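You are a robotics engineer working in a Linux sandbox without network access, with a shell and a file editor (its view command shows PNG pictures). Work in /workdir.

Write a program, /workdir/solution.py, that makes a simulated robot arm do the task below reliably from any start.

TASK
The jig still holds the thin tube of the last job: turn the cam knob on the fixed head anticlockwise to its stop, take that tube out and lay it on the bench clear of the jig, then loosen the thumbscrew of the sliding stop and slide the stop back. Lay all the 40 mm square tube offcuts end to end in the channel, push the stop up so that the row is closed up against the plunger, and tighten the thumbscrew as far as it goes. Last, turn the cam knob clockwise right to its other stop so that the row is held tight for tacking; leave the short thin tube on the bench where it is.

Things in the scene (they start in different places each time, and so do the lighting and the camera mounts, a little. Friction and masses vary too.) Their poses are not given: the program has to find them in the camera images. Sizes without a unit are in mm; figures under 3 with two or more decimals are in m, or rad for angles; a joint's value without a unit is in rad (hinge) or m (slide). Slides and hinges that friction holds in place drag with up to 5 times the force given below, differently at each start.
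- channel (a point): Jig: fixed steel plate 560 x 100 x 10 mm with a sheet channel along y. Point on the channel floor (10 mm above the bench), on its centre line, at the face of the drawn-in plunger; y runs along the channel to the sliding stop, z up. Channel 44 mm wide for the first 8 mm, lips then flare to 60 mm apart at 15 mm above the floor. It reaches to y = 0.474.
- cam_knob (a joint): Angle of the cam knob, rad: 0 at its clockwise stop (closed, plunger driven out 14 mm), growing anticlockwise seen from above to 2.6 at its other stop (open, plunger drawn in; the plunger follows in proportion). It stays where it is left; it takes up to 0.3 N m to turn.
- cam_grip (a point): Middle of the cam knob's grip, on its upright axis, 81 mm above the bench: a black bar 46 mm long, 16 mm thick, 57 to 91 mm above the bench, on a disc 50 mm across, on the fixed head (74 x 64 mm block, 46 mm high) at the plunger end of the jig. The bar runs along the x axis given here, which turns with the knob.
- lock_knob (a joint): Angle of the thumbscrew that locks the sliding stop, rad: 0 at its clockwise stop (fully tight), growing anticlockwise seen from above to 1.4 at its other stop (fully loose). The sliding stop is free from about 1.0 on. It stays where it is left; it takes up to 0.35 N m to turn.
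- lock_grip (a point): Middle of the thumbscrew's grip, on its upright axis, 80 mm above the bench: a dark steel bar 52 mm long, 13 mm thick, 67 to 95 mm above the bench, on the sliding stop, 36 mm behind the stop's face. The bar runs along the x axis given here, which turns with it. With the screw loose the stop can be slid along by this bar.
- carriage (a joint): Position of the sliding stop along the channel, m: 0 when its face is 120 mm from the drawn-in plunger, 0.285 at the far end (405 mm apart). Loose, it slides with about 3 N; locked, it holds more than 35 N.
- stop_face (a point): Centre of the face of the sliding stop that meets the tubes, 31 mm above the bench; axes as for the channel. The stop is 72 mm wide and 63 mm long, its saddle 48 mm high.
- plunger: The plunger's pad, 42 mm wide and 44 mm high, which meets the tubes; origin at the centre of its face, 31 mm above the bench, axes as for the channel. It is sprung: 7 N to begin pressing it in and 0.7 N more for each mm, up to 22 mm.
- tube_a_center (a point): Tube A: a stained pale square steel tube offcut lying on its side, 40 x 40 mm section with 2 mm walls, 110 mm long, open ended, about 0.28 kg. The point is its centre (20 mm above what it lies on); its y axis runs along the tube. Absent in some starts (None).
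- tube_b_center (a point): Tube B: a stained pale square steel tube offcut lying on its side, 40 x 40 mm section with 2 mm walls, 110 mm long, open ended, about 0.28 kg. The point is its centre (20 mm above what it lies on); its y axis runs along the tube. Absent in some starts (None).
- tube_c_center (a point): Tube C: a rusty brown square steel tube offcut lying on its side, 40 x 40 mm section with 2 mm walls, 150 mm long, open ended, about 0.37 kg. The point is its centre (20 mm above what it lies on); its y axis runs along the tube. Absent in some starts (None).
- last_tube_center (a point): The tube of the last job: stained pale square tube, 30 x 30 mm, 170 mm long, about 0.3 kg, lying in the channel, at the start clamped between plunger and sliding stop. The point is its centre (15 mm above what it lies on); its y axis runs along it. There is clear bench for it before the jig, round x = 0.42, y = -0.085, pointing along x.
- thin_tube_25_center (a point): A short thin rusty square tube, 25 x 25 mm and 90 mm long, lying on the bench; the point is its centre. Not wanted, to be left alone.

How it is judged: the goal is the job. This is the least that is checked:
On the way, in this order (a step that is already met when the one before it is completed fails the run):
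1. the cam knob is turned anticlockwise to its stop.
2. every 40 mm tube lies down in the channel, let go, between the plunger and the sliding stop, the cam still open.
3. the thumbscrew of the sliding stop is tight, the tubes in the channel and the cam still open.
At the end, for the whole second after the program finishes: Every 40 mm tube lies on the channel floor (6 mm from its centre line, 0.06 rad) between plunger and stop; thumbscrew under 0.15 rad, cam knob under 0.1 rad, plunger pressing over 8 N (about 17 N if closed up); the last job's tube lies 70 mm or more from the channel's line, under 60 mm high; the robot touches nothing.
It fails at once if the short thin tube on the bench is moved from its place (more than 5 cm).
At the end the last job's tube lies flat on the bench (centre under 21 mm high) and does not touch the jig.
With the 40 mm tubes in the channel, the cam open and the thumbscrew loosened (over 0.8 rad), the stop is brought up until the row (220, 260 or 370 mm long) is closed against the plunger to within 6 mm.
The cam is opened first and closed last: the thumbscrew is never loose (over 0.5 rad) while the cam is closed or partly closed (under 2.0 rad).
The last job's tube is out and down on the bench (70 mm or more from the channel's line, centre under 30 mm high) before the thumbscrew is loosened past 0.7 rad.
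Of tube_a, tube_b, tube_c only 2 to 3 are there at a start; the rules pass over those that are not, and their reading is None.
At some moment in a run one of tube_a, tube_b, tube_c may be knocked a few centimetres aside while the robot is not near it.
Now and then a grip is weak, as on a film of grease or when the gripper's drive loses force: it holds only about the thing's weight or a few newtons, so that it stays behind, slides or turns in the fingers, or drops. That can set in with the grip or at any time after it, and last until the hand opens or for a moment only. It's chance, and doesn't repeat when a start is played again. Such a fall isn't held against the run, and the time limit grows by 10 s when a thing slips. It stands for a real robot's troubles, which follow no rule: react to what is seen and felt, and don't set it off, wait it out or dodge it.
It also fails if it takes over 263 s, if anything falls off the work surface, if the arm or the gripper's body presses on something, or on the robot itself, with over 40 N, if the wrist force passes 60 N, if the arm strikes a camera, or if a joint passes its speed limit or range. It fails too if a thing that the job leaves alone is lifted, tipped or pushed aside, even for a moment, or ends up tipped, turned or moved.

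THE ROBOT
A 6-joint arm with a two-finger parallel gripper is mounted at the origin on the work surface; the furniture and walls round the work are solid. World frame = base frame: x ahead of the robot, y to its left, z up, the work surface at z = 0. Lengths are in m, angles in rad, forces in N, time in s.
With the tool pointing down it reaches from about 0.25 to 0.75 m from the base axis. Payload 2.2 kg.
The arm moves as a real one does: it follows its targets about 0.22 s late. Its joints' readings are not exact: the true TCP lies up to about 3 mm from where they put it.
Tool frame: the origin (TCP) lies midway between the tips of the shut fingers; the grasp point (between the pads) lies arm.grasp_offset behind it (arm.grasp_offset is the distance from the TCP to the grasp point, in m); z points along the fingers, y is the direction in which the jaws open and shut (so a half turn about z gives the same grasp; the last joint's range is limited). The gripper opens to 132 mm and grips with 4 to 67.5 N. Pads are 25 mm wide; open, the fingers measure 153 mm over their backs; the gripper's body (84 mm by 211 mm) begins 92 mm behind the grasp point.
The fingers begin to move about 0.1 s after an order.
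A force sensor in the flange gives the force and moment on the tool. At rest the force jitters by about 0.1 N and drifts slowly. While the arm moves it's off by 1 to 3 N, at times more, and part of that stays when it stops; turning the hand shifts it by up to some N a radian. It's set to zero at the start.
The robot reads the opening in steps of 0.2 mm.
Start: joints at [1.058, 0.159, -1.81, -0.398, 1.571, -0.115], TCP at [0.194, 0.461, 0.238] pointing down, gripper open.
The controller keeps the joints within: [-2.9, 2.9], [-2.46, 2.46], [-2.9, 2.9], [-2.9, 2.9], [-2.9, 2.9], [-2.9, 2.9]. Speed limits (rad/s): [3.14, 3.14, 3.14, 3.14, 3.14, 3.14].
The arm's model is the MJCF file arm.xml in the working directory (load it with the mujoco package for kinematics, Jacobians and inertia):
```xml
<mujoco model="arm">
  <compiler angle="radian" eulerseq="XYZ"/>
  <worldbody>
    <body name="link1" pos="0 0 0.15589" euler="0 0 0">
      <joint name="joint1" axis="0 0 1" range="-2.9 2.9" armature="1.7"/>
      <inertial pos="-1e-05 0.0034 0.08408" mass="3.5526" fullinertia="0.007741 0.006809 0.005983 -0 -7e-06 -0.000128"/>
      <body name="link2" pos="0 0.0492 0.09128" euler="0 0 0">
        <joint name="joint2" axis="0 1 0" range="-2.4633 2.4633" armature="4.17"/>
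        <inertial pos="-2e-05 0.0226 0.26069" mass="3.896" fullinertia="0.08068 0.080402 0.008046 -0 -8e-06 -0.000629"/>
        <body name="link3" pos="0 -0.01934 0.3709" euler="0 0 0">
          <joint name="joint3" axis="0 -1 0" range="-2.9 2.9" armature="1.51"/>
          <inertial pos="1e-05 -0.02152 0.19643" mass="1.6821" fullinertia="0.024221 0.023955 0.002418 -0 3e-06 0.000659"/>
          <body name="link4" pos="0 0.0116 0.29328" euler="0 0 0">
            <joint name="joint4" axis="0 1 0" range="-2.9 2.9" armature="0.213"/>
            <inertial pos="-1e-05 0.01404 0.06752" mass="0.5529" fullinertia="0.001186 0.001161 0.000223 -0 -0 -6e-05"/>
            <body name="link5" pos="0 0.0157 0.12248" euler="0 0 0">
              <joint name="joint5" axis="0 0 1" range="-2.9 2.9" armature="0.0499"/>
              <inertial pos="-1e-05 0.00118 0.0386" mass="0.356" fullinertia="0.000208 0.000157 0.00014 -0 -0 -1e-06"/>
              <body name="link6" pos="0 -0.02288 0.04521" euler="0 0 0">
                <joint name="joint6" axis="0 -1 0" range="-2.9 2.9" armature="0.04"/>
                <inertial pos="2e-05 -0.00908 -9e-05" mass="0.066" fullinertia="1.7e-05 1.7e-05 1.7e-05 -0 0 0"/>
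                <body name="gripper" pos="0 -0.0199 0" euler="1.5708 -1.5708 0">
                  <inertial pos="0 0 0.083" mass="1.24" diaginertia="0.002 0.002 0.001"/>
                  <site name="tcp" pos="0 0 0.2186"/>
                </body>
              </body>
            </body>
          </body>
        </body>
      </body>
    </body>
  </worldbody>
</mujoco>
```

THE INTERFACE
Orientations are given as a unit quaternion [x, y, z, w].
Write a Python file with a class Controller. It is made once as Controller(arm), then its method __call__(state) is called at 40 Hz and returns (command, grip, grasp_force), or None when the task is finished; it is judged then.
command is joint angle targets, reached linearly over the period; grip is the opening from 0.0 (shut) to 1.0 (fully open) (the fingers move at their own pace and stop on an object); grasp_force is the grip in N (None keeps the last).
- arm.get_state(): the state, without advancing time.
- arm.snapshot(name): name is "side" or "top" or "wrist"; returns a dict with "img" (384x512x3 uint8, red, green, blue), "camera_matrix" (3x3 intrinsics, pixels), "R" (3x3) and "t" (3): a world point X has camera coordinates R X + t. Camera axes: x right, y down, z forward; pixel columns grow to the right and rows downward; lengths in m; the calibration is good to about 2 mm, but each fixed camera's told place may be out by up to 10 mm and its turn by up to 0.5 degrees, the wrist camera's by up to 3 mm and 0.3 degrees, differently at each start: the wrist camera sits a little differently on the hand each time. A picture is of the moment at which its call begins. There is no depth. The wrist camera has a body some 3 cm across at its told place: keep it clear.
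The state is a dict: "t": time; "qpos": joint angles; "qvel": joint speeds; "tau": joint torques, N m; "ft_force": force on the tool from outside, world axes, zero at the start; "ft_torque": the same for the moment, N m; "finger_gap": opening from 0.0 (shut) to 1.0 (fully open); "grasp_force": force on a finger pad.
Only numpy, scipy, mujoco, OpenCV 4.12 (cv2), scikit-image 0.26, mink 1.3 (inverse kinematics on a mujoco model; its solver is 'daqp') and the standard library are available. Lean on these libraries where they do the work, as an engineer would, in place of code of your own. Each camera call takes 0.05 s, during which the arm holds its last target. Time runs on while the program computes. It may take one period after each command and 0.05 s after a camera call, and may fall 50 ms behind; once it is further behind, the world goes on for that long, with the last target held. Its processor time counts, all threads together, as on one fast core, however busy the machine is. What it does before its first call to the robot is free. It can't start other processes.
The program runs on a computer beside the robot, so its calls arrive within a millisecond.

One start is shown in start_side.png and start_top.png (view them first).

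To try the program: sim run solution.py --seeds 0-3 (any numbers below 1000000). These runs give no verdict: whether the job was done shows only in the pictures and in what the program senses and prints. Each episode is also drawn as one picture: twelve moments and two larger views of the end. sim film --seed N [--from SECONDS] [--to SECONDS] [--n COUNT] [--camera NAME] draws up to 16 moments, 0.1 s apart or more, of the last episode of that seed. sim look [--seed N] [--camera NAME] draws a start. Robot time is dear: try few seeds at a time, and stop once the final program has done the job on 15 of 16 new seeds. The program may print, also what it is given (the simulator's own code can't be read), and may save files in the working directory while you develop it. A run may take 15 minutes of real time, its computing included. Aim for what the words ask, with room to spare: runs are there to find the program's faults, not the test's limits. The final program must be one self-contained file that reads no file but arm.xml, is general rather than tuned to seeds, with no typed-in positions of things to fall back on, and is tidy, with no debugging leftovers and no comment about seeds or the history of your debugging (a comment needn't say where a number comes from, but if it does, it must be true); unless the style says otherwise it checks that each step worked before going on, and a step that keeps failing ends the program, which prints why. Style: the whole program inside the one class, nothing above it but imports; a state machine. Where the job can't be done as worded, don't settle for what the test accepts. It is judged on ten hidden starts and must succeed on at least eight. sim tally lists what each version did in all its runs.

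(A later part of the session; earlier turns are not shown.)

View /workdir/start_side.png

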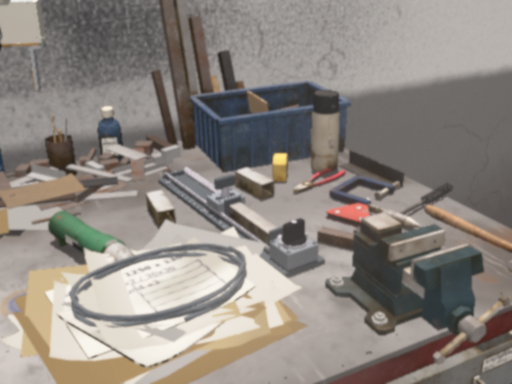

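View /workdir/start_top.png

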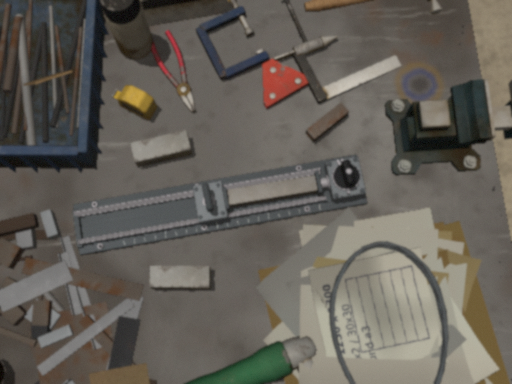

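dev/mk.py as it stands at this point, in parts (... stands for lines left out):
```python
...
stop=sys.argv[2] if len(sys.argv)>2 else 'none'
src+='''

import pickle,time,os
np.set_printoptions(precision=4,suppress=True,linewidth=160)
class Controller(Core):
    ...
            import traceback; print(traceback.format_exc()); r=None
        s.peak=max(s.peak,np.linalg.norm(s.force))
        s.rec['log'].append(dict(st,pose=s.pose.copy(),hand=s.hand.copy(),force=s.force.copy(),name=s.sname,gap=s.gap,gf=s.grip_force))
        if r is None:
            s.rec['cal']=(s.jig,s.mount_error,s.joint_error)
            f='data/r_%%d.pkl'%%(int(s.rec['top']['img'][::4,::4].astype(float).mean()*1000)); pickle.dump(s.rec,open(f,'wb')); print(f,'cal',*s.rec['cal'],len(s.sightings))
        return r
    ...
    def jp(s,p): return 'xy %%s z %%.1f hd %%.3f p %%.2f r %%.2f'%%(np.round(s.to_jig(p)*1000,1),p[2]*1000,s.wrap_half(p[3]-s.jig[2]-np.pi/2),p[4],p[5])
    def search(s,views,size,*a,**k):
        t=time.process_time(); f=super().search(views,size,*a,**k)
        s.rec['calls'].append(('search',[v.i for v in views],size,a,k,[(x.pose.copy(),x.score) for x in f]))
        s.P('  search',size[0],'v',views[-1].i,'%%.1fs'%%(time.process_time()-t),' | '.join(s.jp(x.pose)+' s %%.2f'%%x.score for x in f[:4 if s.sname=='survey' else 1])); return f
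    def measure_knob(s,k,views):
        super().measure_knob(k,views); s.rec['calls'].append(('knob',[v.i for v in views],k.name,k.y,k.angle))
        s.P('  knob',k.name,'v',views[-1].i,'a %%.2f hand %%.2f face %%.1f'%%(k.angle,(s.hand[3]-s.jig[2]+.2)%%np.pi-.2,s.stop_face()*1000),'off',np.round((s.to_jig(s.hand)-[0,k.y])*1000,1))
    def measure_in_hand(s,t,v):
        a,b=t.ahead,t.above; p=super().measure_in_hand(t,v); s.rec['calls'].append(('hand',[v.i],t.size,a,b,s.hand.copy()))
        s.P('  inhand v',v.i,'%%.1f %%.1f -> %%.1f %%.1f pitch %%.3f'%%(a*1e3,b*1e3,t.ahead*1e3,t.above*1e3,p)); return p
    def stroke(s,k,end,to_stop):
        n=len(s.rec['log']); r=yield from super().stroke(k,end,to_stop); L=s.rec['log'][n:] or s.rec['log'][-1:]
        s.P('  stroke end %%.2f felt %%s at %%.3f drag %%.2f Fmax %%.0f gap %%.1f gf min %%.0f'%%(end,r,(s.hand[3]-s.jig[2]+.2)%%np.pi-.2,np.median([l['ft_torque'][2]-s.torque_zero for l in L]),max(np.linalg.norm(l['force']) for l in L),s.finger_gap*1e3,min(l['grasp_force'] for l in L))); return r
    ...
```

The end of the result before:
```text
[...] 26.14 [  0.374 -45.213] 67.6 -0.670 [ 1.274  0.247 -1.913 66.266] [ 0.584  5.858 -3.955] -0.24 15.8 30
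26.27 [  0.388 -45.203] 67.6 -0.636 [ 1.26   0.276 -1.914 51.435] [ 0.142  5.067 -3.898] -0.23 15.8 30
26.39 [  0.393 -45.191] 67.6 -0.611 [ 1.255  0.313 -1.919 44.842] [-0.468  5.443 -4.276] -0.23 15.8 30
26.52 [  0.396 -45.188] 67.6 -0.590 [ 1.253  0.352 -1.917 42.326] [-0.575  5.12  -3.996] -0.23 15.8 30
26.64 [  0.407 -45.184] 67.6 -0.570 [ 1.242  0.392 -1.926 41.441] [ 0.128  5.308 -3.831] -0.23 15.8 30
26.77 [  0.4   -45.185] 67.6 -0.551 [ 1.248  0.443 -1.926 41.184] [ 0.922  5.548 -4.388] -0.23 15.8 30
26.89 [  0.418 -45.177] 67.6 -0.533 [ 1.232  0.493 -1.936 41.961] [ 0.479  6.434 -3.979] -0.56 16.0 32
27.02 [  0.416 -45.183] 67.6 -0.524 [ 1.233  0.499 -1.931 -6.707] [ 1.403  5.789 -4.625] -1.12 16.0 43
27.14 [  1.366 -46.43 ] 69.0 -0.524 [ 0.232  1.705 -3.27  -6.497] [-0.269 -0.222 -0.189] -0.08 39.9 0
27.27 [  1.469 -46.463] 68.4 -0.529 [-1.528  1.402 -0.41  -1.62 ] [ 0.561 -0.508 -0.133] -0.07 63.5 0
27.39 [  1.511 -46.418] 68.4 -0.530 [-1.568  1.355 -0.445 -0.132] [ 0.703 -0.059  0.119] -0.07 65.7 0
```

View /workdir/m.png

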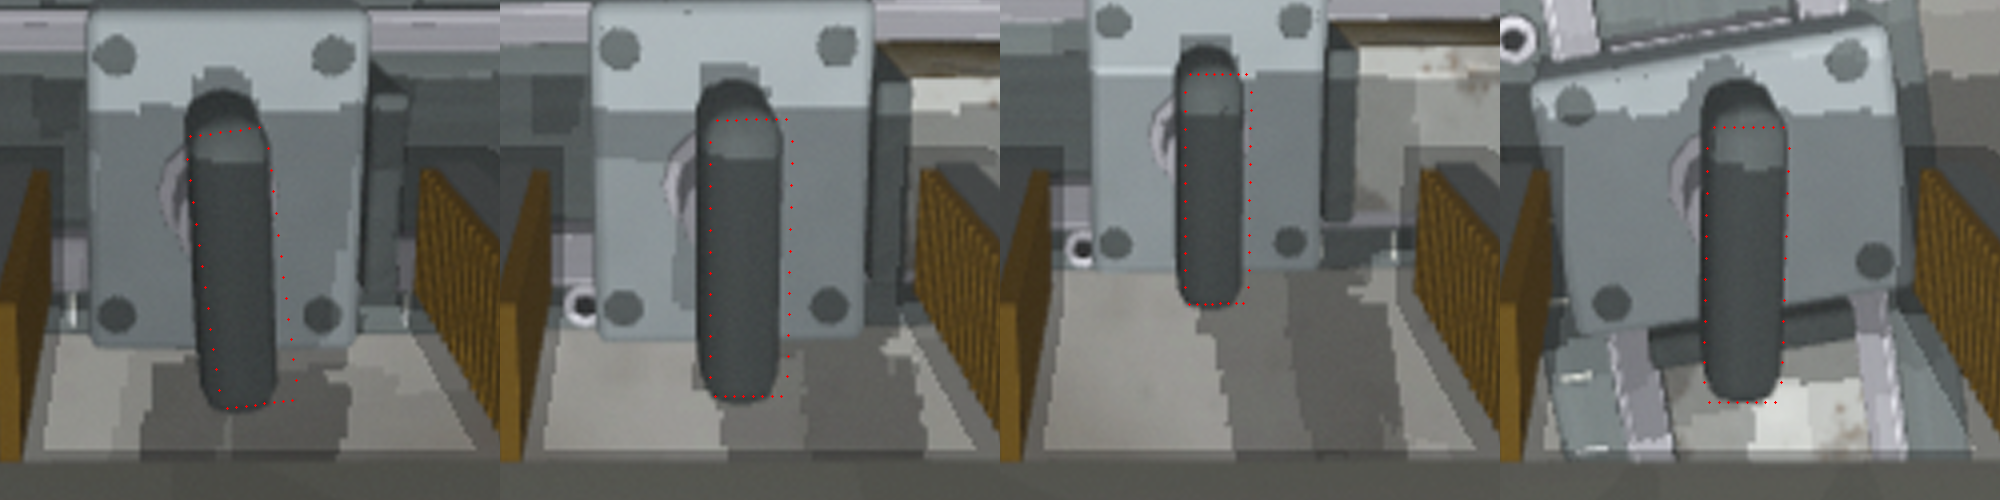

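```bash
cd /workdir; python3 - <<'E'
import sys;sys.path.insert(0,'dev')
from off import *
c,V,r=load('data/r_97304.pkl')
for call in r['calls']:
    if call[0]=='knob':
        v=V[call[1][0]]
        k=c.cam if 'cam' in call[2] else c.lock;k.y=call[3]
        if k is c.lock: c.measure_stop([v],(k.y-.04,k.y-.03))
        p,s=c.fit([v],c.box_outline(k.size),np.r_[c.from_jig(0,k.y),k.z,c.jig[2]+call[4],0,0],[.003,.003,0,.2,0,0],blur=.5)
        print(call[1],call[2],(c.to_jig(p)-[0,k.y])*1e3,'%.3f'%(p[3]-c.jig[2]),'%.2f'%s)
E
```

```text
[6] cam knob [-0.273  0.075] 0.285 0.43
[7] cam knob [-0.263 -0.014] 0.280 0.42
[8] cam knob [-0.644  0.003] 1.586 0.42
[9] cam knob [-0.188  0.345] 2.581 0.38
[15] thumbscrew [-0.964  1.441] 0.058 0.47
[16] thumbscrew [-1.253  1.341] 0.063 0.48
[17] thumbscrew [-0.058  0.218] 1.422 0.37
[18] thumbscrew [0.032 0.236] 1.407 0.36
[42] thumbscrew [-0.106  2.172] 1.401 0.38
[43] thumbscrew [0.535 2.238] 1.408 0.34
[44] thumbscrew [0.731 2.36 ] 1.403 0.36
[45] thumbscrew [0.947 1.739] 0.001 0.43
[52] thumbscrew [-0.874  1.57 ] 0.009 0.47
[53] thumbscrew [-1.186  1.552] 0.006 0.41
[54] thumbscrew [0.605 2.014] 1.396 0.35
[55] thumbscrew [0.502 2.12 ] 1.388 0.36
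[72] thumbscrew [-0.355  0.838] 1.403 0.38
[73] thumbscrew [-0.028 -1.966] 1.413 0.35
[74] thumbscrew [0.411 2.402] 1.409 0.34
[75] thumbscrew [1.095 1.449] -0.008 0.40
[82] thumbscrew [-0.851  1.399] 0.009 0.47
[83] thumbscrew [-1.192  1.73 ] 0.008 0.43
[84] thumbscrew [0.72  2.094] 1.398 0.35
[85] thumbscrew [-0.109 -0.539] 1.409 0.36
```

```bash
cd /workdir; python3 - <<'E'
import sys;sys.path.insert(0,'dev')
from ed import *
sub("SAFE_Z = 0.115              # fingertips clear both knobs","SAFE_Z = 0.165              # fingertips clear the knobs and the crate")
sub("for y in (0.036, 0.236, 0.436)","for y in (0.035, 0.235, 0.435)")
sub("[0.0, -0.045, 0.092]","[0.0, -0.046, 0.092]")
sub("""    SADDLE = (0.072, 0.055, 0.048)
    KNOB_GAP = 0.066            # jaws this far open turn freely round either bar
""","""    SADDLE = (0.072, 0.055, 0.048)
    SADDLE_BEHIND_FACE = 0.0345
    KNOB_GAP = 0.056            # jaws this far open turn freely round either bar
""")
sub("    PAD_WIDTH = 0.025\n","    PAD_WIDTH = 0.025\n    BODY = (0.084, 0.211)\n")
sub("        self.bystanders = []\n\n","        self.bystanders = []\n        self.crate = None               # its outline on the bench\n        self.blocked = []               # places where the fingers came down on something\n\n")
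sub("""        self.setbacks = {}
""","""        self.setbacks = Counter()
""")
sub("from types import","from collections import Counter\nfrom types import")
meth('run','''
    def run(self):
        name, visits = "survey", Counter()
        while name != "done":
            visits[name] += 1
            if visits[name] > self.MAX_VISITS or self.state["t"] > self.TIME_LIMIT:
                print(f"Giving up in state {name}: the job is getting no further")
                return
            try:
                name = yield from getattr(self, "state_" + name)()
            except self.Setback as why:
                print(f"{self.state['t']:.1f} s, {name}: {why}")
                yield from self.free_hand()
                self.setbacks[name] += 1
                if self.setbacks[name] > self.MAX_SETBACKS:
                    print(f"Giving up in state {name}: {why}")
                    return
        print(f"Job done after {self.state['t']:.1f} s")
''')
sub("    MAX_SETBACKS = 6            # for each state\n    TIME_LIMIT = 260.0","    MAX_SETBACKS = 6            # in any one state\n    MAX_VISITS = 16             # to any one state\n    TIME_LIMIT = 300.0")
sub("        self.find_tubes(views)\n","        self.find_tubes(views)\n        self.find_crate(views)\n")
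meth('state_open_stop','''
    def state_open_stop(self):
        """Loosen the thumbscrew and slide the stop back, well beyond the row to come."""
        yield from self.turn_to_stop(self.lock, self.lock.travel)
        yield from self.slide_stop(min(self.row_length() + 0.06, self.STOP_RANGE[1] - 0.001), tolerance=0.003)
        return "load"
''')
meth('state_load','''
    def state_load(self):
        """Lay in the next offcut, first moving up any that lies in its place."""
        for tube in self.offcuts:
            if tube.in_doubt:
                tube.in_doubt = False
                yield from self.inspect(tube)
        waiting = [tube for tube in self.offcuts if not self.in_channel(tube)]
        if not waiting:
            return "check_row"
        yield from self.inspect(waiting[0])
        if self.in_channel(waiting[0]):
            return "load"
        tube = self.first_to_move(waiting[0])
        if tube is not waiting[0]:
            yield from self.inspect(tube)
        yield from self.transfer(tube, self.slot(tube))
        yield from self.inspect(tube)
        if not self.in_channel(tube):
            raise self.Setback("an offcut has not gone down into the channel")
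        return "load"
''')
meth('state_check_row','''
    def state_check_row(self):
        """Look over the whole row, in case a tube has been knocked since it was laid in."""
        yield from self.inspect_row()
        return "close_up" if all(map(self.in_channel, self.offcuts)) else "load"
''')
meth('state_tighten','''
    def state_tighten(self):
        yield from self.turn_to_stop(self.lock, 0.0)
        if abs(self.stop_face() - self.row_length()) > 0.0035:
            print(f"{self.state['t']:.1f} s: the stop has not stayed up against the row")
            return "close_up"
        return "check_closed_row"
''')
meth('state_check_closed_row','''
    def state_check_closed_row(self):
        """Make sure that every offcut is in the closed row before it is clamped."""
        start = 0.0
        for tube in sorted(self.offcuts, key=lambda tube: self.to_jig(tube.pose)[1]):
            tube.pose[:2] = self.from_jig(self.to_jig(tube.pose)[0], start + tube.size[0] / 2)
            start += tube.size[0]
        yield from self.inspect_row()
        if not all(map(self.in_channel, self.offcuts)):
            print(f"{self.state['t']:.1f} s: an offcut has come out of the row")
            return "open_stop"
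        return "close_cam"
''')
sub("yield from self.rise(0.16)","yield from self.rise()")
meth('note_repeat','@@')
sub("@@\n\n","")
meth('in_channel','''
    def in_channel(self, tube):
        across, along = self.to_jig(tube.pose)
        return (self.lies_flat(tube, self.FLOOR_Z) and abs(across) < 0.004 and 0.0 < along < self.stop_face()
                and abs(self.wrap_half(tube.pose[3] - self.jig[2] - np.pi / 2)) < 0.05)
''')
meth('in_slot','''
    def slot(self, tube):
        """The (x, y, z, heading) at which an offcut is laid into the channel."""
        start = self.ROW_GAP
        for other in self.offcuts:
            if other is tube:
                break
            start += other.size[0] + self.ROW_GAP
        centre = self.from_jig(0.0, start + tube.size[0] / 2)
        return np.array([*centre, self.FLOOR_Z + tube.size[2] / 2, self.jig[2] + np.pi / 2])

    def first_to_move(self, tube):
        """The tube itself if its slot is free, else the one that has to make room for it."""
        for _ in self.offcuts:
            room = (tube.size[0] + 0.005, tube.size[1])
            blocking = [other for other in self.offcuts
                        if other is not tube and self.overlap(self.slot(tube), room, other.pose, other.size)]
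            if not blocking:
                return tube
            tube = blocking[0]
        raise self.Setback("the offcuts lie in each other's places")
''')
sub("""        self.gap = self.KNOB_GAP
        if np.linalg.norm(self.hand[:3] - [*self.from_jig(0.0, knob.y), knob.grip_z]) > 0.005:
            above = self.knob_grip(knob, goal)[0]
            above[2] = self.SAFE_Z
            yield from self.travel(above)
            self.measure_knob(knob, [(yield from self.look())])
            above[:2] = self.from_jig(0.0, knob.y)
            yield from self.move(above)
            if (yield from self.descend(knob.grip_z, slow_for=0.03)):
""","""        if np.linalg.norm(self.hand[:3] - [*self.from_jig(0.0, knob.y), knob.grip_z]) > 0.005:
            above = self.knob_grip(knob, goal)[0]
            above[2] = self.SAFE_Z
            yield from self.travel(above, self.KNOB_GAP)
            self.measure_knob(knob, [(yield from self.look())])
            yield from self.move([*self.from_jig(0.0, knob.y), 0.10, above[3]], speed=0.15)
            if (yield from self.descend(knob.grip_z)):
""")
sub("""        self.zero_force()
        gap = yield from self.squeeze(30.0)""","""        gap = yield from self.squeeze(30.0)""")
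sub("""        torque_zero = self.state["ft_torque"][2] if abs(end - knob.angle) > 0.3 else self.torque_zero
""","")
sub("""            reached = knob.y
            yield from self.travel([*self.from_jig(-0.04, (former_y + reached) / 2), 0.2, self.jig[2]])
""","""            yield from self.travel([*self.from_jig(-0.07, (former_y + knob.y) / 2), self.SAFE_Z, self.jig[2]], 0.0)
""")
meth('transfer','''
    def transfer(self, tube, place):
        """Carry a tube to place = (x, y, z, heading) of its centre; put it back if it won't go there."""
        origin = tube.pose[:4].copy()
        yield from self.pick(tube)
        yield from self.carry(tube, place)
        if not (yield from self.set_down(tube, place)):
            for other in self.offcuts:
                other.in_doubt = other is not tube and self.in_channel(other)
            yield from self.carry(tube, origin)
            yield from self.set_down(tube, origin, anywhere=True)
            raise self.Setback("a tube came down on something and has been put back")
''')
meth('pick','''
    def pick(self, tube):
        shift, z, gap = self.plan_grip(tube)
        yaw = self.hand_yaw(tube.pose, tube.pose[3])
        spot = tube.pose[:2] + shift * self.direction(tube.pose[3])
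        top = tube.pose[2] + tube.size[2] / 2
        yield from self.travel([*spot, self.SAFE_Z, yaw], gap)
        yield from self.move([*spot, top + 0.012, yaw], speed=0.15)
        if (yield from self.descend(z)):
            if self.hand[2] > top - 0.008:
                self.blocked.append(spot)
                raise self.Setback("the fingers struck something on the way down to a tube")
            yield from self.move(self.hand + [0.0, 0.0, 0.002, 0.0])
        yield from self.settle()
        gap = yield from self.squeeze(self.MAX_GRIP)
        if abs(gap - tube.size[1]) > 0.003:
            raise self.Setback(f"the fingers closed to {gap * 1000:.0f} mm on a tube")
        self.held = tube
        # Where the tube's centre is in the hand: ahead along the tool's x axis, and up.
        tube.ahead = (tube.pose[:2] - self.hand[:2]) @ self.direction(yaw)
        tube.above = tube.pose[2] - self.hand[2]
''')
sub("""            z = top - 0.020
            for side in (-1, 1):
                offset = side * (gap + self.FINGER_THICKNESS) / 2 * self.direction(tube.pose[3] + np.pi / 2)
                finger = [*(tube.pose[:2] + shift * self.direction(tube.pose[3]) + offset), 0.0, tube.pose[3]]
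""","""            spot, z = tube.pose[:2] + shift * self.direction(tube.pose[3]), top - 0.020
            for side in (-1, 1):
                offset = side * (gap + self.FINGER_THICKNESS) / 2 * self.direction(tube.pose[3] + np.pi / 2)
                finger = [*(spot + offset), 0.0, tube.pose[3]]
""")
sub("""            if top - z > 0.009 and abs(shift) < length / 2 - 0.02:
                options.append((abs(shift) + 2 * z, shift, z))
""","""            cost = abs(shift) + 2 * z + 0.1 * sum(np.linalg.norm(spot - place) < 0.024 for place in self.blocked)
            if self.crate is not None:
                body = self.footprint([*spot, 0.0, tube.pose[3]], np.add(self.BODY, 0.024))
                cost += np.sqrt(max(cv2.intersectConvexConvex(body, self.crate)[0], 0.0)) * 3
            if top - z > 0.009 and abs(shift) < length / 2 - 0.014:
                options.append((cost, shift, z))
""")
meth('set_down','''
    def set_down(self, tube, place, anywhere=False):
        """Lower the tube until it rests, and let go; returns False if it comes to rest far too high."""
        self.measure_in_hand(tube, (yield from self.look()))
        yield from self.move([*(place[:2] - tube.ahead * self.direction(self.pose[3])), *self.pose[2:]])
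        z = place[2] - tube.above
        touched = yield from self.descend(z - 0.005, creep_for=0.012)
        if touched and self.hand[2] - z > 0.03 and not anywhere:
            return False
        if touched and self.hand[2] - z > 0.005:
            # One end may be hanging low: a light grip lets the tube swing level as it is lowered.
            self.grip_force = self.LIGHT_GRIP
            yield from self.descend(z - 0.003, creep_for=0.012)
        self.held = None
        tube.pose = np.array([*place, 0.0, 0.0])
        yield from self.wait(0.15)
        yield from self.open_jaws(tube.size[1] + 2 * self.FINGER_ROOM)
        yield from self.rise()
        return True
''')
sub("    MAX_GRIP = 67.5\n","    MAX_GRIP = 67.5\n    LIGHT_GRIP = 10.0\n")
meth('holding','@@');sub("@@\n\n","")
sub("if not self.holding(tube):","if abs(self.finger_gap - tube.size[1]) > 0.004:")
meth('free_hand','''
    def free_hand(self):
        """After a setback: stop, let go of whatever is held, and rise clear."""
        self.held = None
        self.pose = self.hand.copy()
        if self.state["grasp_force"] > 1.0 or self.finger_gap > self.gap + 0.002:
            yield from self.open_jaws(self.finger_gap + 2 * self.FINGER_ROOM)
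        self.gap = max(self.gap, self.finger_gap)
        yield from self.wait(0.3)
        while self.pose[2] < self.SAFE_Z and np.linalg.norm(self.force) < 35.0:
            self.pose[2] += (0.04 if np.linalg.norm(self.force) > 8.0 else 0.1) * self.DT
            self.give_way(np.diag([3.0, 3.0, 0.0]))
            yield
        yield from self.wait(0.3)
''')
meth('rise','''
    def rise(self):
        if self.pose[2] < self.SAFE_Z - 0.001:
            yield from self.move([*self.pose[:2], self.SAFE_Z, self.pose[3]], speed=0.2)
''')
meth('travel','''
    def travel(self, goal, gap):
        """Go to a pose above the work without sweeping through it, setting the jaws on the way."""
        yield from self.rise()
        self.gap = gap
        yield from self.move(goal)
''')
sub("""    def descend(self, z, slow_for, creep_for=0.0):
        \"\"\"Go down to a height, feeling for contact over the last stretch; returns whether it came.\"\"\"
        if self.pose[2] > z + slow_for:
            yield from self.move([*self.pose[:2], z + slow_for, self.pose[3]], speed=0.15)
""","""    def descend(self, z, creep_for=0.0):
        \"\"\"Go slowly down to a height, feeling for contact; returns whether it came.\"\"\"
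""")
meth('squeeze','''
    def squeeze(self, force):
        """Close the jaws lightly, let the hand centre itself, then grip; returns the gap."""
        self.zero_force()
        self.gap, self.grip_force = 0.0, self.LIGHT_GRIP
        yield from self.wait(0.2)
        gaps = []
        for _ in range(round(2.0 / self.DT)):
            gaps.append(self.finger_gap)
            pushed = np.linalg.norm(self.force)
            if len(gaps) > 4 and abs(gaps[-5] - gaps[-1]) < 0.0003 and pushed < 15.0:
                if self.grip_force >= force:
                    break
                self.grip_force = min(self.grip_force + 6.0, force)
            if pushed > 35.0:
                raise self.Setback("the fingers closed off centre on something that won't move")
            self.give_way(np.diag([2.0, 2.0, 1.0]))
            yield
        self.grip_force = force
        yield from self.wait(0.1)
        return self.finger_gap
''')
sub("""        places = np.arange(*face_range, 0.0002) + self.LOCK_BEHIND_FACE
        poses = np.array([[*self.from_jig(0.0, y), self.SADDLE[2], self.jig[2], 0.0, 0.0] for y in places])
""","""        faces = np.arange(*face_range, 0.0002)
        poses = np.array([[*self.from_jig(0.0, y), self.SADDLE[2], self.jig[2], 0.0, 0.0]
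                          for y in faces + self.SADDLE_BEHIND_FACE])
""")
sub("self.lock.y = places[np.argmax(scores)]","self.lock.y = faces[np.argmax(scores)] + self.LOCK_BEHIND_FACE")
sub("""        start = self.ROW_GAP
        for tube in self.offcuts:
            tube.slot = start + tube.size[0] / 2
            start += tube.size[0] + self.ROW_GAP
""",'''
    def find_crate(self, views):
        """Outline the blue crate, which stands taller than the gripper's body when it takes a tube."""
        cell, corner = 0.004, self.from_jig(0.0, 0.22) - 0.5
        blue = np.zeros((250, 250), np.uint8)
        for view in views:
            log = np.log(cv2.GaussianBlur(view.image, (0, 0), 1.5).astype(np.float32) + 10)
            tint = (log[..., 2] - log[..., 0] > 0.3) * view.clear
            blue |= self.rectify(tint, self.projection(view), corner, cell, blue.shape, 0.0) > 0.5
        contours, _ = cv2.findContours(cv2.morphologyEx(blue, cv2.MORPH_OPEN, np.ones((5, 5))),
                                       cv2.RETR_EXTERNAL, cv2.CHAIN_APPROX_SIMPLE)
        if contours:
            self.crate = np.float32(corner + cell * cv2.convexHull(max(contours, key=cv2.contourArea))[:, 0])
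''')
sub('''"""List the tubes round the jig, and give each offcut its slot in the row."""''','''"""List the tubes in and round the jig, the offcuts in their order along it."""''')
meth('inspect','''
    def inspect(self, tube):
        """Look at a tube from two sides and update its pose; look again if it has moved, or is not seen."""
        others = [other for other in [self.last_tube, *self.offcuts] if other is not tube]
        wide = False
        for _ in range(3):
            centre, yaw = tube.pose[:2].copy(), self.hand_yaw(tube.pose, tube.pose[3])
            ahead, aside = self.direction(yaw), self.direction(yaw + np.pi / 2)
            offsets = [(-0.08, -0.10), (0.05, 0.10), (-0.08, 0.05)] if wide else [(-0.06, -0.06), (-0.01, 0.06)]
            spots = [centre + along * ahead + across * aside for along, across in offsets]
            views = []
            for spot in sorted(spots, key=lambda spot: np.linalg.norm(spot - self.pose[:2])):
                spot *= np.clip(np.linalg.norm(spot), self.REACH[0] + 0.06, self.REACH[1] - 0.03) / np.linalg.norm(spot)
                yield from self.travel([*spot, 0.24 if wide else self.SAFE_Z, yaw], 0.0)
                views.append((yield from self.look()))
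            bases = [0.0, self.FLOOR_Z, self.LIP_Z, 0.04]
            found = self.search(views, tube.size, centre, 0.2 if wide else 0.09, bases, count=3, avoid=others)
            if found:
                tube.pose = found[0].pose
                if not wide and np.linalg.norm(tube.pose[:2] - centre) < 0.02:
                    return
            elif wide:
                break
            wide = not found
        if not found:
            raise self.Setback("a tube is not to be seen where it should be")

    def inspect_row(self):
        """Confirm the offcuts in the channel from two pictures of the whole row."""
        views = []
        for across, along in ((-0.13, 0.02), (-0.01, -0.02)):
            spot = self.from_jig(across, self.row_length() / 2 + along)
            yield from self.travel([*spot, self.SAFE_Z, self.jig[2]], 0.0)
            views.append((yield from self.look()))
        for tube in self.offcuts:
            flat = np.r_[tube.pose[:2], self.slot(tube)[2:], 0.0, 0.0]
            pose, score = self.fit(views, self.box_outline(tube.size), flat, [0.003, 0.003, 0.0015, 0.03, 0, 0])
            if score > self.MIN_SCORE + 0.05:
                tube.pose = pose
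            else:
                yield from self.inspect(tube)
''')
meth('search','''
    def search(self, views, size, centre, radius, bases, count=1, avoid=()):
        """Boxes of a size near a point, best first: level on a base height or, given several bases, tilted."""
        guesses = [guess for base in bases for guess in self.rectangles(views, size, centre, radius, base, count)]
        guesses = [pose for _, pose in sorted(guesses, key=lambda guess: -guess[0])
                   if not self.clashes(pose, size, avoid)]
        outline, found = self.box_outline(size), []
        for rank, guess in enumerate(guesses[:max(count, len(bases))]):
            found.append(self.fit(views, outline, guess, [0.004, 0.004, 0.0015, 0.06, 0, 0]))
            if len(bases) > 1 and rank < 3:
                pose, _ = self.fit(views, outline, guess, [0.015, 0.015, 0.018, 0.15, 0.45, 0.7], blur=1.5)
                pose, score = self.fit(views, outline, pose, [0.003, 0.003, 0.005, 0.03, 0.08, 0.15])
                found.append((pose, score - self.TILT_PENALTY))
        return [SimpleNamespace(size=size, pose=pose, score=score, in_doubt=False)
                for pose, score in sorted(found, key=lambda match: -match[1])
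                if score > self.MIN_SCORE and not self.clashes(pose, size, avoid)]
''')
sub("    MIN_SCORE = 0.42                    # edge score at which a tube counts as seen\n","    MIN_SCORE = 0.42                    # edge score at which a tube counts as seen\n    TILT_PENALTY = 0.08                 # by which a tilted fit has to beat a level one\n")
meth('clashes','''
    def clashes(self, pose, size, tubes):
        """Whether a box seen at a pose is really one of the given tubes."""
        core = (size[0] * 0.5, size[1] * 0.3)
        return any(self.overlap(pose, core, tube.pose, (tube.size[0] * 0.7, tube.size[1] * 0.7))
                   and abs(pose[2] - tube.pose[2]) < 0.018 for tube in tubes)
''')
sub("""            if alike < self.OFFCUTS.count(tube.size) and not self.clashes(tube, [self.last_tube, *self.offcuts]):
""","""            known = [self.last_tube, *self.offcuts]
            if alike < self.OFFCUTS.count(tube.size) and not self.clashes(tube.pose, tube.size, known):
""")
sub("""        self.bystanders = [tube for tube in self.search(views, self.THIN_TUBE, centre, 0.33, [0.0], count=2)
                           if not self.clashes(tube, [self.last_tube, *self.offcuts])]
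""","""        self.bystanders = self.search(views, self.THIN_TUBE, centre, 0.36, [0.0], count=3,
                                      avoid=[self.last_tube, *self.offcuts])[:1]
""")
meth('measure_in_hand','''
    def measure_in_hand(self, tube, view):
        """Update how far the held tube has slid along in the fingers, by the top edge of its near end."""
        points, tangents, normals = self.box_outline(tube.size)
        end = (tangents[:, 1] > 0) & (points[:, 0] > 0) & (points[:, 2] > 0)
        slides = np.arange(-0.03, 0.03, 0.0003)
        poses = np.tile([0.0, 0.0, self.hand[2] + tube.above, self.hand[3], 0.0, 0.0], (len(slides), 1))
        poses[:, :2] = self.hand[:2] + np.outer(tube.ahead + slides, self.direction(self.hand[3]))
        scores = self.edge_score([view], (points[end], tangents[end], normals[end]), poses)
        edges = slides[find_peaks(scores, height=0.35, prominence=0.15)[0]]
        if len(edges):
            tube.ahead += edges[np.argmin(np.abs(edges))]
''')
sub("from scipy.spatial","from scipy.signal import find_peaks\nfrom scipy.spatial")
sub("""        x, value = self.maximise(score, np.c_[pose - spans, pose + spans][free])
        fitted = pose.copy()
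        fitted[free] = x
        return fitted, value
""","""        result = differential_evolution(cost, np.c_[pose - spans, pose + spans][free], popsize=12, maxiter=25,
                                        tol=0.003, polish=False, vectorized=True, updating="deferred", rng=0)
        fitted = pose.copy()
        fitted[free] = result.x
        return fitted, -result.fun
""")
sub("        def score(x):","        def cost(x):");sub("            return self.edge_score(views, outline, poses, blur)","            return -self.edge_score(views, outline, poses, blur)")
meth('maximise','@@');sub("    @staticmethod\n@@\n\n","")
sub("        views, forces = [], []\n","        self.gap = 0.0\n        views, forces = [], []\n")
f='dev/mk.py'
sub("p=super().measure_in_hand(t,v);","p=0; super().measure_in_hand(t,v);",f)
sub("        if r is None:\n","        if r is None or np.linalg.norm(s.force)>50:\n",f)
sub("s.rec['calls'].append(('search',[v.i for v in views],size,a,k,","s.rec['calls'].append(('search',[v.i for v in views],size,copy.deepcopy(a),copy.deepcopy(k),",f)
sub("import pickle,time,os","import pickle,time,os,copy",f)
sub("    def stroke(s","""    def fit(s,views,outline,pose,spans,blur=0.0):
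        r=super().fit(views,outline,pose,spans,blur)
        if spans[3]==0.03 and spans[4]==0: s.P('  row v',views[-1].i,s.jp(r[0]),'s %%.2f'%%r[1])
        return r
    def plan_grip(s,t):
        r=super().plan_grip(t); s.P('  grip',np.round(np.array(r)*1e3,1)); return r
    def find_crate(s,v):
        super().find_crate(v); s.P('  crate',s.crate[np.argmin(s.crate.sum(1))])
    def squeeze(s,f):
        n=len(s.rec['log']); r=yield from super().squeeze(f); L=s.rec['log'][n:]
        s.P('  squeeze %%.1fs gap %%.1f gf %%.0f Fmax %%.0f'%%(len(L)*.025,r*1e3,s.state['grasp_force'],max(np.linalg.norm(l['force']) for l in L))); return r
    def stroke(s""",f)
E
python3 dev/mk.py dev/t.py; sim run dev/t.py --seeds 4,8
```

```text
seed 4: ran (167.67 s, 10.47 s of it while the program computed)
  peaks (forces smoothed over 0.04 s; joint_speed as a share of its limit): {'wrist_N': 19.72, 'joint_speed': 0.57}
  printed:
       0.0 == survey (peak 0 N)
      11.4   search 0.17 v 5 0.1s xy [ 0.7 97.5] z 25.8 hd 0.003 p 0.00 r 0.00 s 0.70
      11.4   search 0.11 v 5 0.6s xy [ 96.6 331.7] z 20.7 hd 0.142 p 0.00 r 0.00 s 0.70 | xy [ 94.7 141.3] z 20.3 hd -0.139 p 0.00 r 0.00 s 0.60
      11.4   search 0.15 v 5 0.7s xy [-148.4  292.2] z 19.9 hd -0.220 p 0.00 r 0.00 s 0.65
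      11.4   search 0.09 v 5 0.6s xy [116.7 -16.3] z 12.9 hd 0.553 p 0.00 r 0.00 s 0.69
      11.4   crate [0.6696 0.2674]
      11.4 == open_cam (peak 7 N)
      15.1   knob cam knob v 6 a 0.27 hand -0.00 face 182.8 off [-0.8  0.9]
      17.9   knob cam knob v 7 a 0.28 hand 0.00 face 182.8 off [ 0. -0.]
      19.4   squeeze 0.6s gap 15.8 gf 30 Fmax 5
      21.5   stroke end 1.59 felt False at 1.545 drag -0.13 Fmax 5 gap 15.8 gf min 30
      22.2   knob cam knob v 8 a 1.54 hand 1.55 face 182.8 off [-0.2 -0.8]
      26.0   squeeze 0.6s gap 15.8 gf 30 Fmax 9
      28.2   stroke end 2.60 felt True at 2.600 drag -0.15 Fmax 11 gap 15.8 gf min 30
      28.9   knob cam knob v 9 a 2.59 hand 2.60 face 182.8 off [-0.2 -0.8]
      28.9 == unload (peak 11 N)
      32.2   search 0.17 v 11 0.7s xy [ 0.8 97.6] z 24.3 hd 0.005 p 0.00 r 0.00 s 0.80
      32.2   grip [-0. 27. 42.]
      37.8   squeeze 0.7s gap 29.8 gf 8 Fmax 10
    38.5 s, unload: a tube has slipped out of the fingers
      42.5 == unload (peak 11 N)
      44.5   search 0.17 v 13 0.8s xy [ 1.  97.4] z 25.2 hd 0.006 p 0.00 r 0.00 s 0.81
      44.5   grip [-0. 27. 42.]
      50.2   squeeze 0.7s gap 29.6 gf 67 Fmax 9
      54.4   inhand v 14 -0.2 -2.3 -> 0.1 -2.3 pitch 0.000
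      58.1   descend to 12.3 touched True at 17.0 [-2.5  0.3 11.8]
      61.7   search 0.17 v 16 0.7s xy [-179.9  137.9] z 14.9 hd 1.530 p 0.00 r 0.00 s 0.60
      61.7 == open_stop (peak 15 N)
      64.3   knob thumbscrew v 17 a 0.07 hand -0.00 face 183.0 off [-0.8 -1.3]
      67.0   knob thumbscrew v 18 a 0.07 hand 0.00 face 183.0 off [0.1 0. ]
      68.2   squeeze 0.6s gap 12.9 gf 30 Fmax 7
      70.7   stroke end 1.40 felt True at 1.408 drag -0.15 Fmax 5 gap 12.9 gf min 30
      71.4   knob thumbscrew v 19 a 1.40 hand 1.41 face 183.0 off [0.1 0.3]
      72.2   squeeze 0.6s gap 12.9 gf 30 Fmax 6
      77.3   knob thumbscrew v 20 a 1.40 hand 1.40 face 403.6 off [-1.1  1.7]
      77.3 == load (peak 15 N)
      81.0   search 0.11 v 22 0.7s xy [ 94.5 141.2] z 20.1 hd -0.142 p 0.00 r 0.00 s 0.69
      81.0   grip [-0.  20.1 52. ]
      86.3   squeeze 0.7s gap 39.6 gf 67 Fmax 1
      88.8   inhand v 23 -0.3 -0.2 -> 0.3 -0.2 pitch 0.000
      91.2   descend to 25.2 touched True at 30.1 [-2.4  1.2  7.6]
      94.7   search 0.11 v 25 0.7s xy [ 0.7 62.5] z 30.1 hd 0.001 p 0.00 r 0.00 s 0.70
      94.7 == load (peak 11 N)
      98.5   search 0.15 v 27 0.7s xy [-148.   292.3] z 20.1 hd -0.223 p 0.00 r 0.00 s 0.68
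      98.5   grip [-0.  20.1 52. ]
     103.5   squeeze 0.7s gap 39.6 gf 67 Fmax 2
     106.5   inhand v 28 0.0 -0.1 -> 0.3 -0.1 pitch 0.000
     108.8   descend to 25.1 touched True at 30.6 [-2.   0.   8.3]
     112.3   search 0.15 v 30 0.7s xy [  0.9 201.6] z 30.5 hd 0.000 p 0.00 r 0.00 s 0.73
     112.3 == load (peak 10 N)
     115.6   search 0.11 v 32 0.7s xy [ 96.5 331.1] z 19.7 hd 0.144 p 0.00 r 0.00 s 0.66
     115.6   grip [-0.  19.7 52. ]
     120.8   squeeze 0.7s gap 39.6 gf 67 Fmax 1
     123.1   inhand v 33 -0.4 -0.2 -> -0.4 -0.2 pitch 0.000
     125.5   descend to 25.2 touched True at 29.6 [-1.6 -0.6  7.7]
     129.0   search 0.11 v 35 0.7s xy [  0.9 342.2] z 30.7 hd 0.003 p 0.00 r 0.00 s 0.66
     129.0 == load (peak 10 N)
     129.0 == check_row (peak 0 N)
     133.0   row v 37 xy [ 0.9 63.1] z 30.8 hd 0.003 p 0.00 r 0.00 s 0.74
     133.0   row v 37 xy [  1.  202.3] z 30.5 hd -0.001 p 0.00 r 0.00 s 0.78
     133.0   row v 37 xy [  1.1 342.4] z 30.1 hd 0.001 p 0.00 r 0.00 s 0.76
     133.0 == close_up (peak 6 N)
     134.8   knob thumbscrew v 38 a 1.40 hand 1.39 face 403.4 off [ 0.3 -2.2]
     137.5   knob thumbscrew v 39 a 1.40 hand 1.40 face 403.6 off [ 0.1 -0.2]
     138.3   squeeze 0.6s gap 12.9 gf 30 Fmax 5
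     142.8   knob thumbscrew v 40 a 1.40 hand 1.40 face 369.5 off [-0.3 -0.4]
     142.8 == tighten (peak 21 N)
     143.6   squeeze 0.6s gap 12.9 gf 30 Fmax 4
     146.1   stroke end 0.00 felt True at -0.011 drag 0.24 Fmax 7 gap 12.9 gf min 30
     146.9   knob thumbscrew v 41 a 0.00 hand -0.01 face 369.9 off [ 0.1 -0.4]
     146.9 == check_closed_row (peak 7 N)
     150.3   row v 43 xy [ 0.9 54.4] z 30.8 hd 0.000 p 0.00 r 0.00 s 0.68
     150.3   row v 43 xy [  0.9 184.5] z 31.0 hd 0.001 p 0.00 r 0.00 s 0.76
     150.3   row v 43 xy [  0.8 314.7] z 30.0 hd 0.000 p 0.00 r 0.00 s 0.70
     150.3 == close_cam (peak 3 N)
     151.8   knob cam knob v 44 a 2.60 hand 2.60 face 369.9 off [-0.2  1.2]
     154.6   knob cam knob v 45 a 2.60 hand 2.60 face 369.9 off [0.1 0. ]
     155.4   squeeze 0.6s gap 15.8 gf 30 Fmax 1
     158.2   stroke end 0.53 felt False at 0.581 drag 0.21 Fmax 3 gap 15.8 gf min 30
     158.9   knob cam knob v 46 a 0.55 hand 0.58 face 369.9 off [0.  0.1]
     162.5   squeeze 0.6s gap 16.0 gf 30 Fmax 3
     164.3   stroke end 0.00 felt True at -0.027 drag 0.22 Fmax 5 gap 16.0 gf min 30
     165.1   knob cam knob v 47 a 0.00 hand -0.03 face 369.9 off [-0.  0.]
    Job done after 166.2 s
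    data/r_97304.pkl cal [ 0.6066 -0.2158  0.0417] [ 0.0007 -0.0014  0.0011 -0.0012  0.0001  0.0004] [-0.      0.0001  0.0017 -0.001   0.002  -0.0075] 37
seed 8: ran (141.47 s, 9.45 s of it while the program computed)
  peaks (forces smoothed over 0.04 s; joint_speed as a share of its limit): {'wrist_N': 37.58, 'joint_speed': 0.56}
  printed:
       0.0 == survey (peak 0 N)
      11.4   search 0.17 v 5 0.1s xy [ 2.4 96. ] z 25.6 hd -0.005 p 0.00 r 0.00 s 0.71
      11.4   search 0.11 v 5 0.6s xy [116.7 265.4] z 21.2 hd -0.111 p 0.00 r 0.00 s 0.69
      11.4   search 0.15 v 5 0.7s xy [107.8  98.7] z 20.2 hd -0.309 p 0.00 r 0.00 s 0.64
      11.4   search 0.09 v 5 0.5s xy [ 98.1 -74.5] z 13.5 hd 0.329 p 0.00 r 0.00 s 0.70
      11.4   crate [0.6958 0.2523]
      11.4 == open_cam (peak 11 N)
      14.9   knob cam knob v 6 a 0.19 hand -0.00 face 181.2 off [-0.8  1. ]
      17.7   knob cam knob v 7 a 0.20 hand -0.00 face 181.2 off [ 0.  -0.3]
      19.1   squeeze 0.6s gap 15.8 gf 30 Fmax 1
      21.2   stroke end 1.52 felt False at 1.474 drag -0.11 Fmax 10 gap 15.8 gf min 30
      21.9   knob cam knob v 8 a 1.47 hand 1.47 face 181.2 off [-0.3 -0.3]
      26.0   squeeze 0.6s gap 15.8 gf 30 Fmax 12
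      28.3   stroke end 2.60 felt True at 2.603 drag -0.24 Fmax 6 gap 15.8 gf min 30
      29.0   knob cam knob v 9 a 2.60 hand 2.60 face 181.2 off [ 0.6 -0.7]
      29.0 == unload (peak 12 N)
      32.3   search 0.17 v 11 0.8s xy [ 2.5 96. ] z 25.7 hd -0.010 p 0.00 r 0.00 s 0.75
      32.3   grip [-0. 27. 42.]
      37.4   squeeze 0.7s gap 29.6 gf 67 Fmax 1
      41.3   inhand v 12 -0.1 -1.5 -> 0.2 -1.5 pitch 0.000
      45.0   descend to 11.5 touched True at 16.9 [-2.7  0.7 12.8]
      48.6   search 0.17 v 14 0.7s xy [-172.1  128.4] z 15.0 hd 1.410 p 0.00 r 0.00 s 0.61
      48.6 == open_stop (peak 15 N)
      51.2   knob thumbscrew v 15 a 0.07 hand -0.00 face 181.4 off [-1.  -1.4]
      53.9   knob thumbscrew v 16 a 0.08 hand 0.00 face 181.2 off [0.1 0.2]
      55.1   squeeze 0.6s gap 12.9 gf 30 Fmax 8
      57.6   stroke end 1.40 felt True at 1.413 drag -0.11 Fmax 5 gap 12.9 gf min 30
      58.3   knob thumbscrew v 17 a 1.40 hand 1.41 face 181.4 off [0.1 0.2]
      59.2   squeeze 0.6s gap 12.9 gf 30 Fmax 3
      63.2   knob thumbscrew v 18 a 1.40 hand 1.40 face 319.5 off [-0.1  0.7]
      63.2 == load (peak 40 N)
      66.8   search 0.15 v 20 0.7s xy [118.9 138. ] z 20.4 hd -0.316 p 0.00 r 0.00 s 0.72
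      69.6   search 0.15 v 22 0.7s xy [118.8 137.8] z 20.8 hd -0.317 p 0.00 r 0.00 s 0.71
      69.6   grip [-0.  20.8 52. ]
      74.5   squeeze 0.7s gap 39.6 gf 67 Fmax 1
      77.2   inhand v 23 0.1 -0.2 -> 1.0 -0.2 pitch 0.000
      79.5   descend to 25.2 touched True at 30.8 [-1.4  0.8  7.3]
      83.0   search 0.15 v 25 0.7s xy [ 1.  82.2] z 30.6 hd -0.001 p 0.00 r 0.00 s 0.77
      83.0 == load (peak 10 N)
      86.5   search 0.11 v 27 0.7s xy [117.9 287.1] z 19.7 hd 0.006 p 0.00 r 0.00 s 0.69
      89.1   search 0.11 v 29 0.7s xy [118.  286.8] z 20.4 hd -0.001 p 0.00 r 0.00 s 0.72
      89.1   grip [-0.  20.4 52. ]
      94.3   squeeze 0.7s gap 39.6 gf 67 Fmax 1
      96.9   inhand v 30 -0.3 -0.2 -> 0.6 -0.2 pitch 0.000
      99.3   descend to 25.2 touched True at 30.3 [-1.3  0.2  8.3]
     102.8   search 0.11 v 32 0.7s xy [  1.2 221.8] z 30.6 hd 0.003 p 0.00 r 0.00 s 0.73
     102.8 == load (peak 11 N)
     102.8 == check_row (peak 0 N)
     106.7   row v 34 xy [ 1.1 82.2] z 30.2 hd 0.001 p 0.00 r 0.00 s 0.79
     106.7   row v 34 xy [  1.2 221.8] z 30.3 hd 0.001 p 0.00 r 0.00 s 0.77
     106.7 == close_up (peak 5 N)
     108.5   knob thumbscrew v 35 a 1.40 hand 1.39 face 319.5 off [-0.1 -0.9]
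     111.1   knob thumbscrew v 36 a 1.40 hand 1.40 face 319.5 off [0.  0.4]
     111.9   squeeze 0.6s gap 12.9 gf 30 Fmax 5
     116.3   knob thumbscrew v 37 a 1.40 hand 1.40 face 259.5 off [-1.  -0.1]
     116.3 == tighten (peak 38 N)
     117.8   squeeze 0.6s gap 12.9 gf 30 Fmax 9
     120.4   stroke end 0.00 felt True at -0.008 drag 0.18 Fmax 4 gap 12.9 gf min 30
     121.1   knob thumbscrew v 38 a 0.02 hand -0.01 face 259.5 off [0.4 0. ]
     121.1 == check_closed_row (peak 9 N)
     124.4   row v 40 xy [ 1.4 74.8] z 30.2 hd -0.000 p 0.00 r 0.00 s 0.76
     124.4   row v 40 xy [  1.3 204.6] z 30.0 hd 0.001 p 0.00 r 0.00 s 0.70
     124.4 == close_cam (peak 3 N)
     125.6   knob cam knob v 41 a 2.60 hand 2.61 face 259.5 off [0.4 2.2]
     128.4   knob cam knob v 42 a 2.59 hand 2.60 face 259.5 off [0.1 0. ]
     129.2   squeeze 0.6s gap 15.8 gf 30 Fmax 1
     132.1   stroke end 0.46 felt False at 0.513 drag 0.32 Fmax 6 gap 15.8 gf min 30
     132.8   knob cam knob v 43 a 0.50 hand 0.51 face 259.5 off [-0.1  0. ]
     136.4   squeeze 0.6s gap 15.8 gf 30 Fmax 2
     138.1   stroke end 0.00 felt True at -0.012 drag 0.22 Fmax 3 gap 15.8 gf min 30
     138.8   knob cam knob v 44 a 0.00 hand -0.01 face 259.5 off [-0.1  0. ]
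    Job done after 140.0 s
    data/r_97167.pkl cal [ 0.6115 -0.1846  0.1621] [-0.0006  0.0008 -0.001  -0.0003  0.0025  0.0015] [-0.      0.0007  0.0013 -0.0017  0.0029 -0.0128] 38
seed 4 drawn, picture: /workdir/pics/film_13_4.png
seed 8 drawn, picture: /workdir/pics/film_13_8.png
2 run
```

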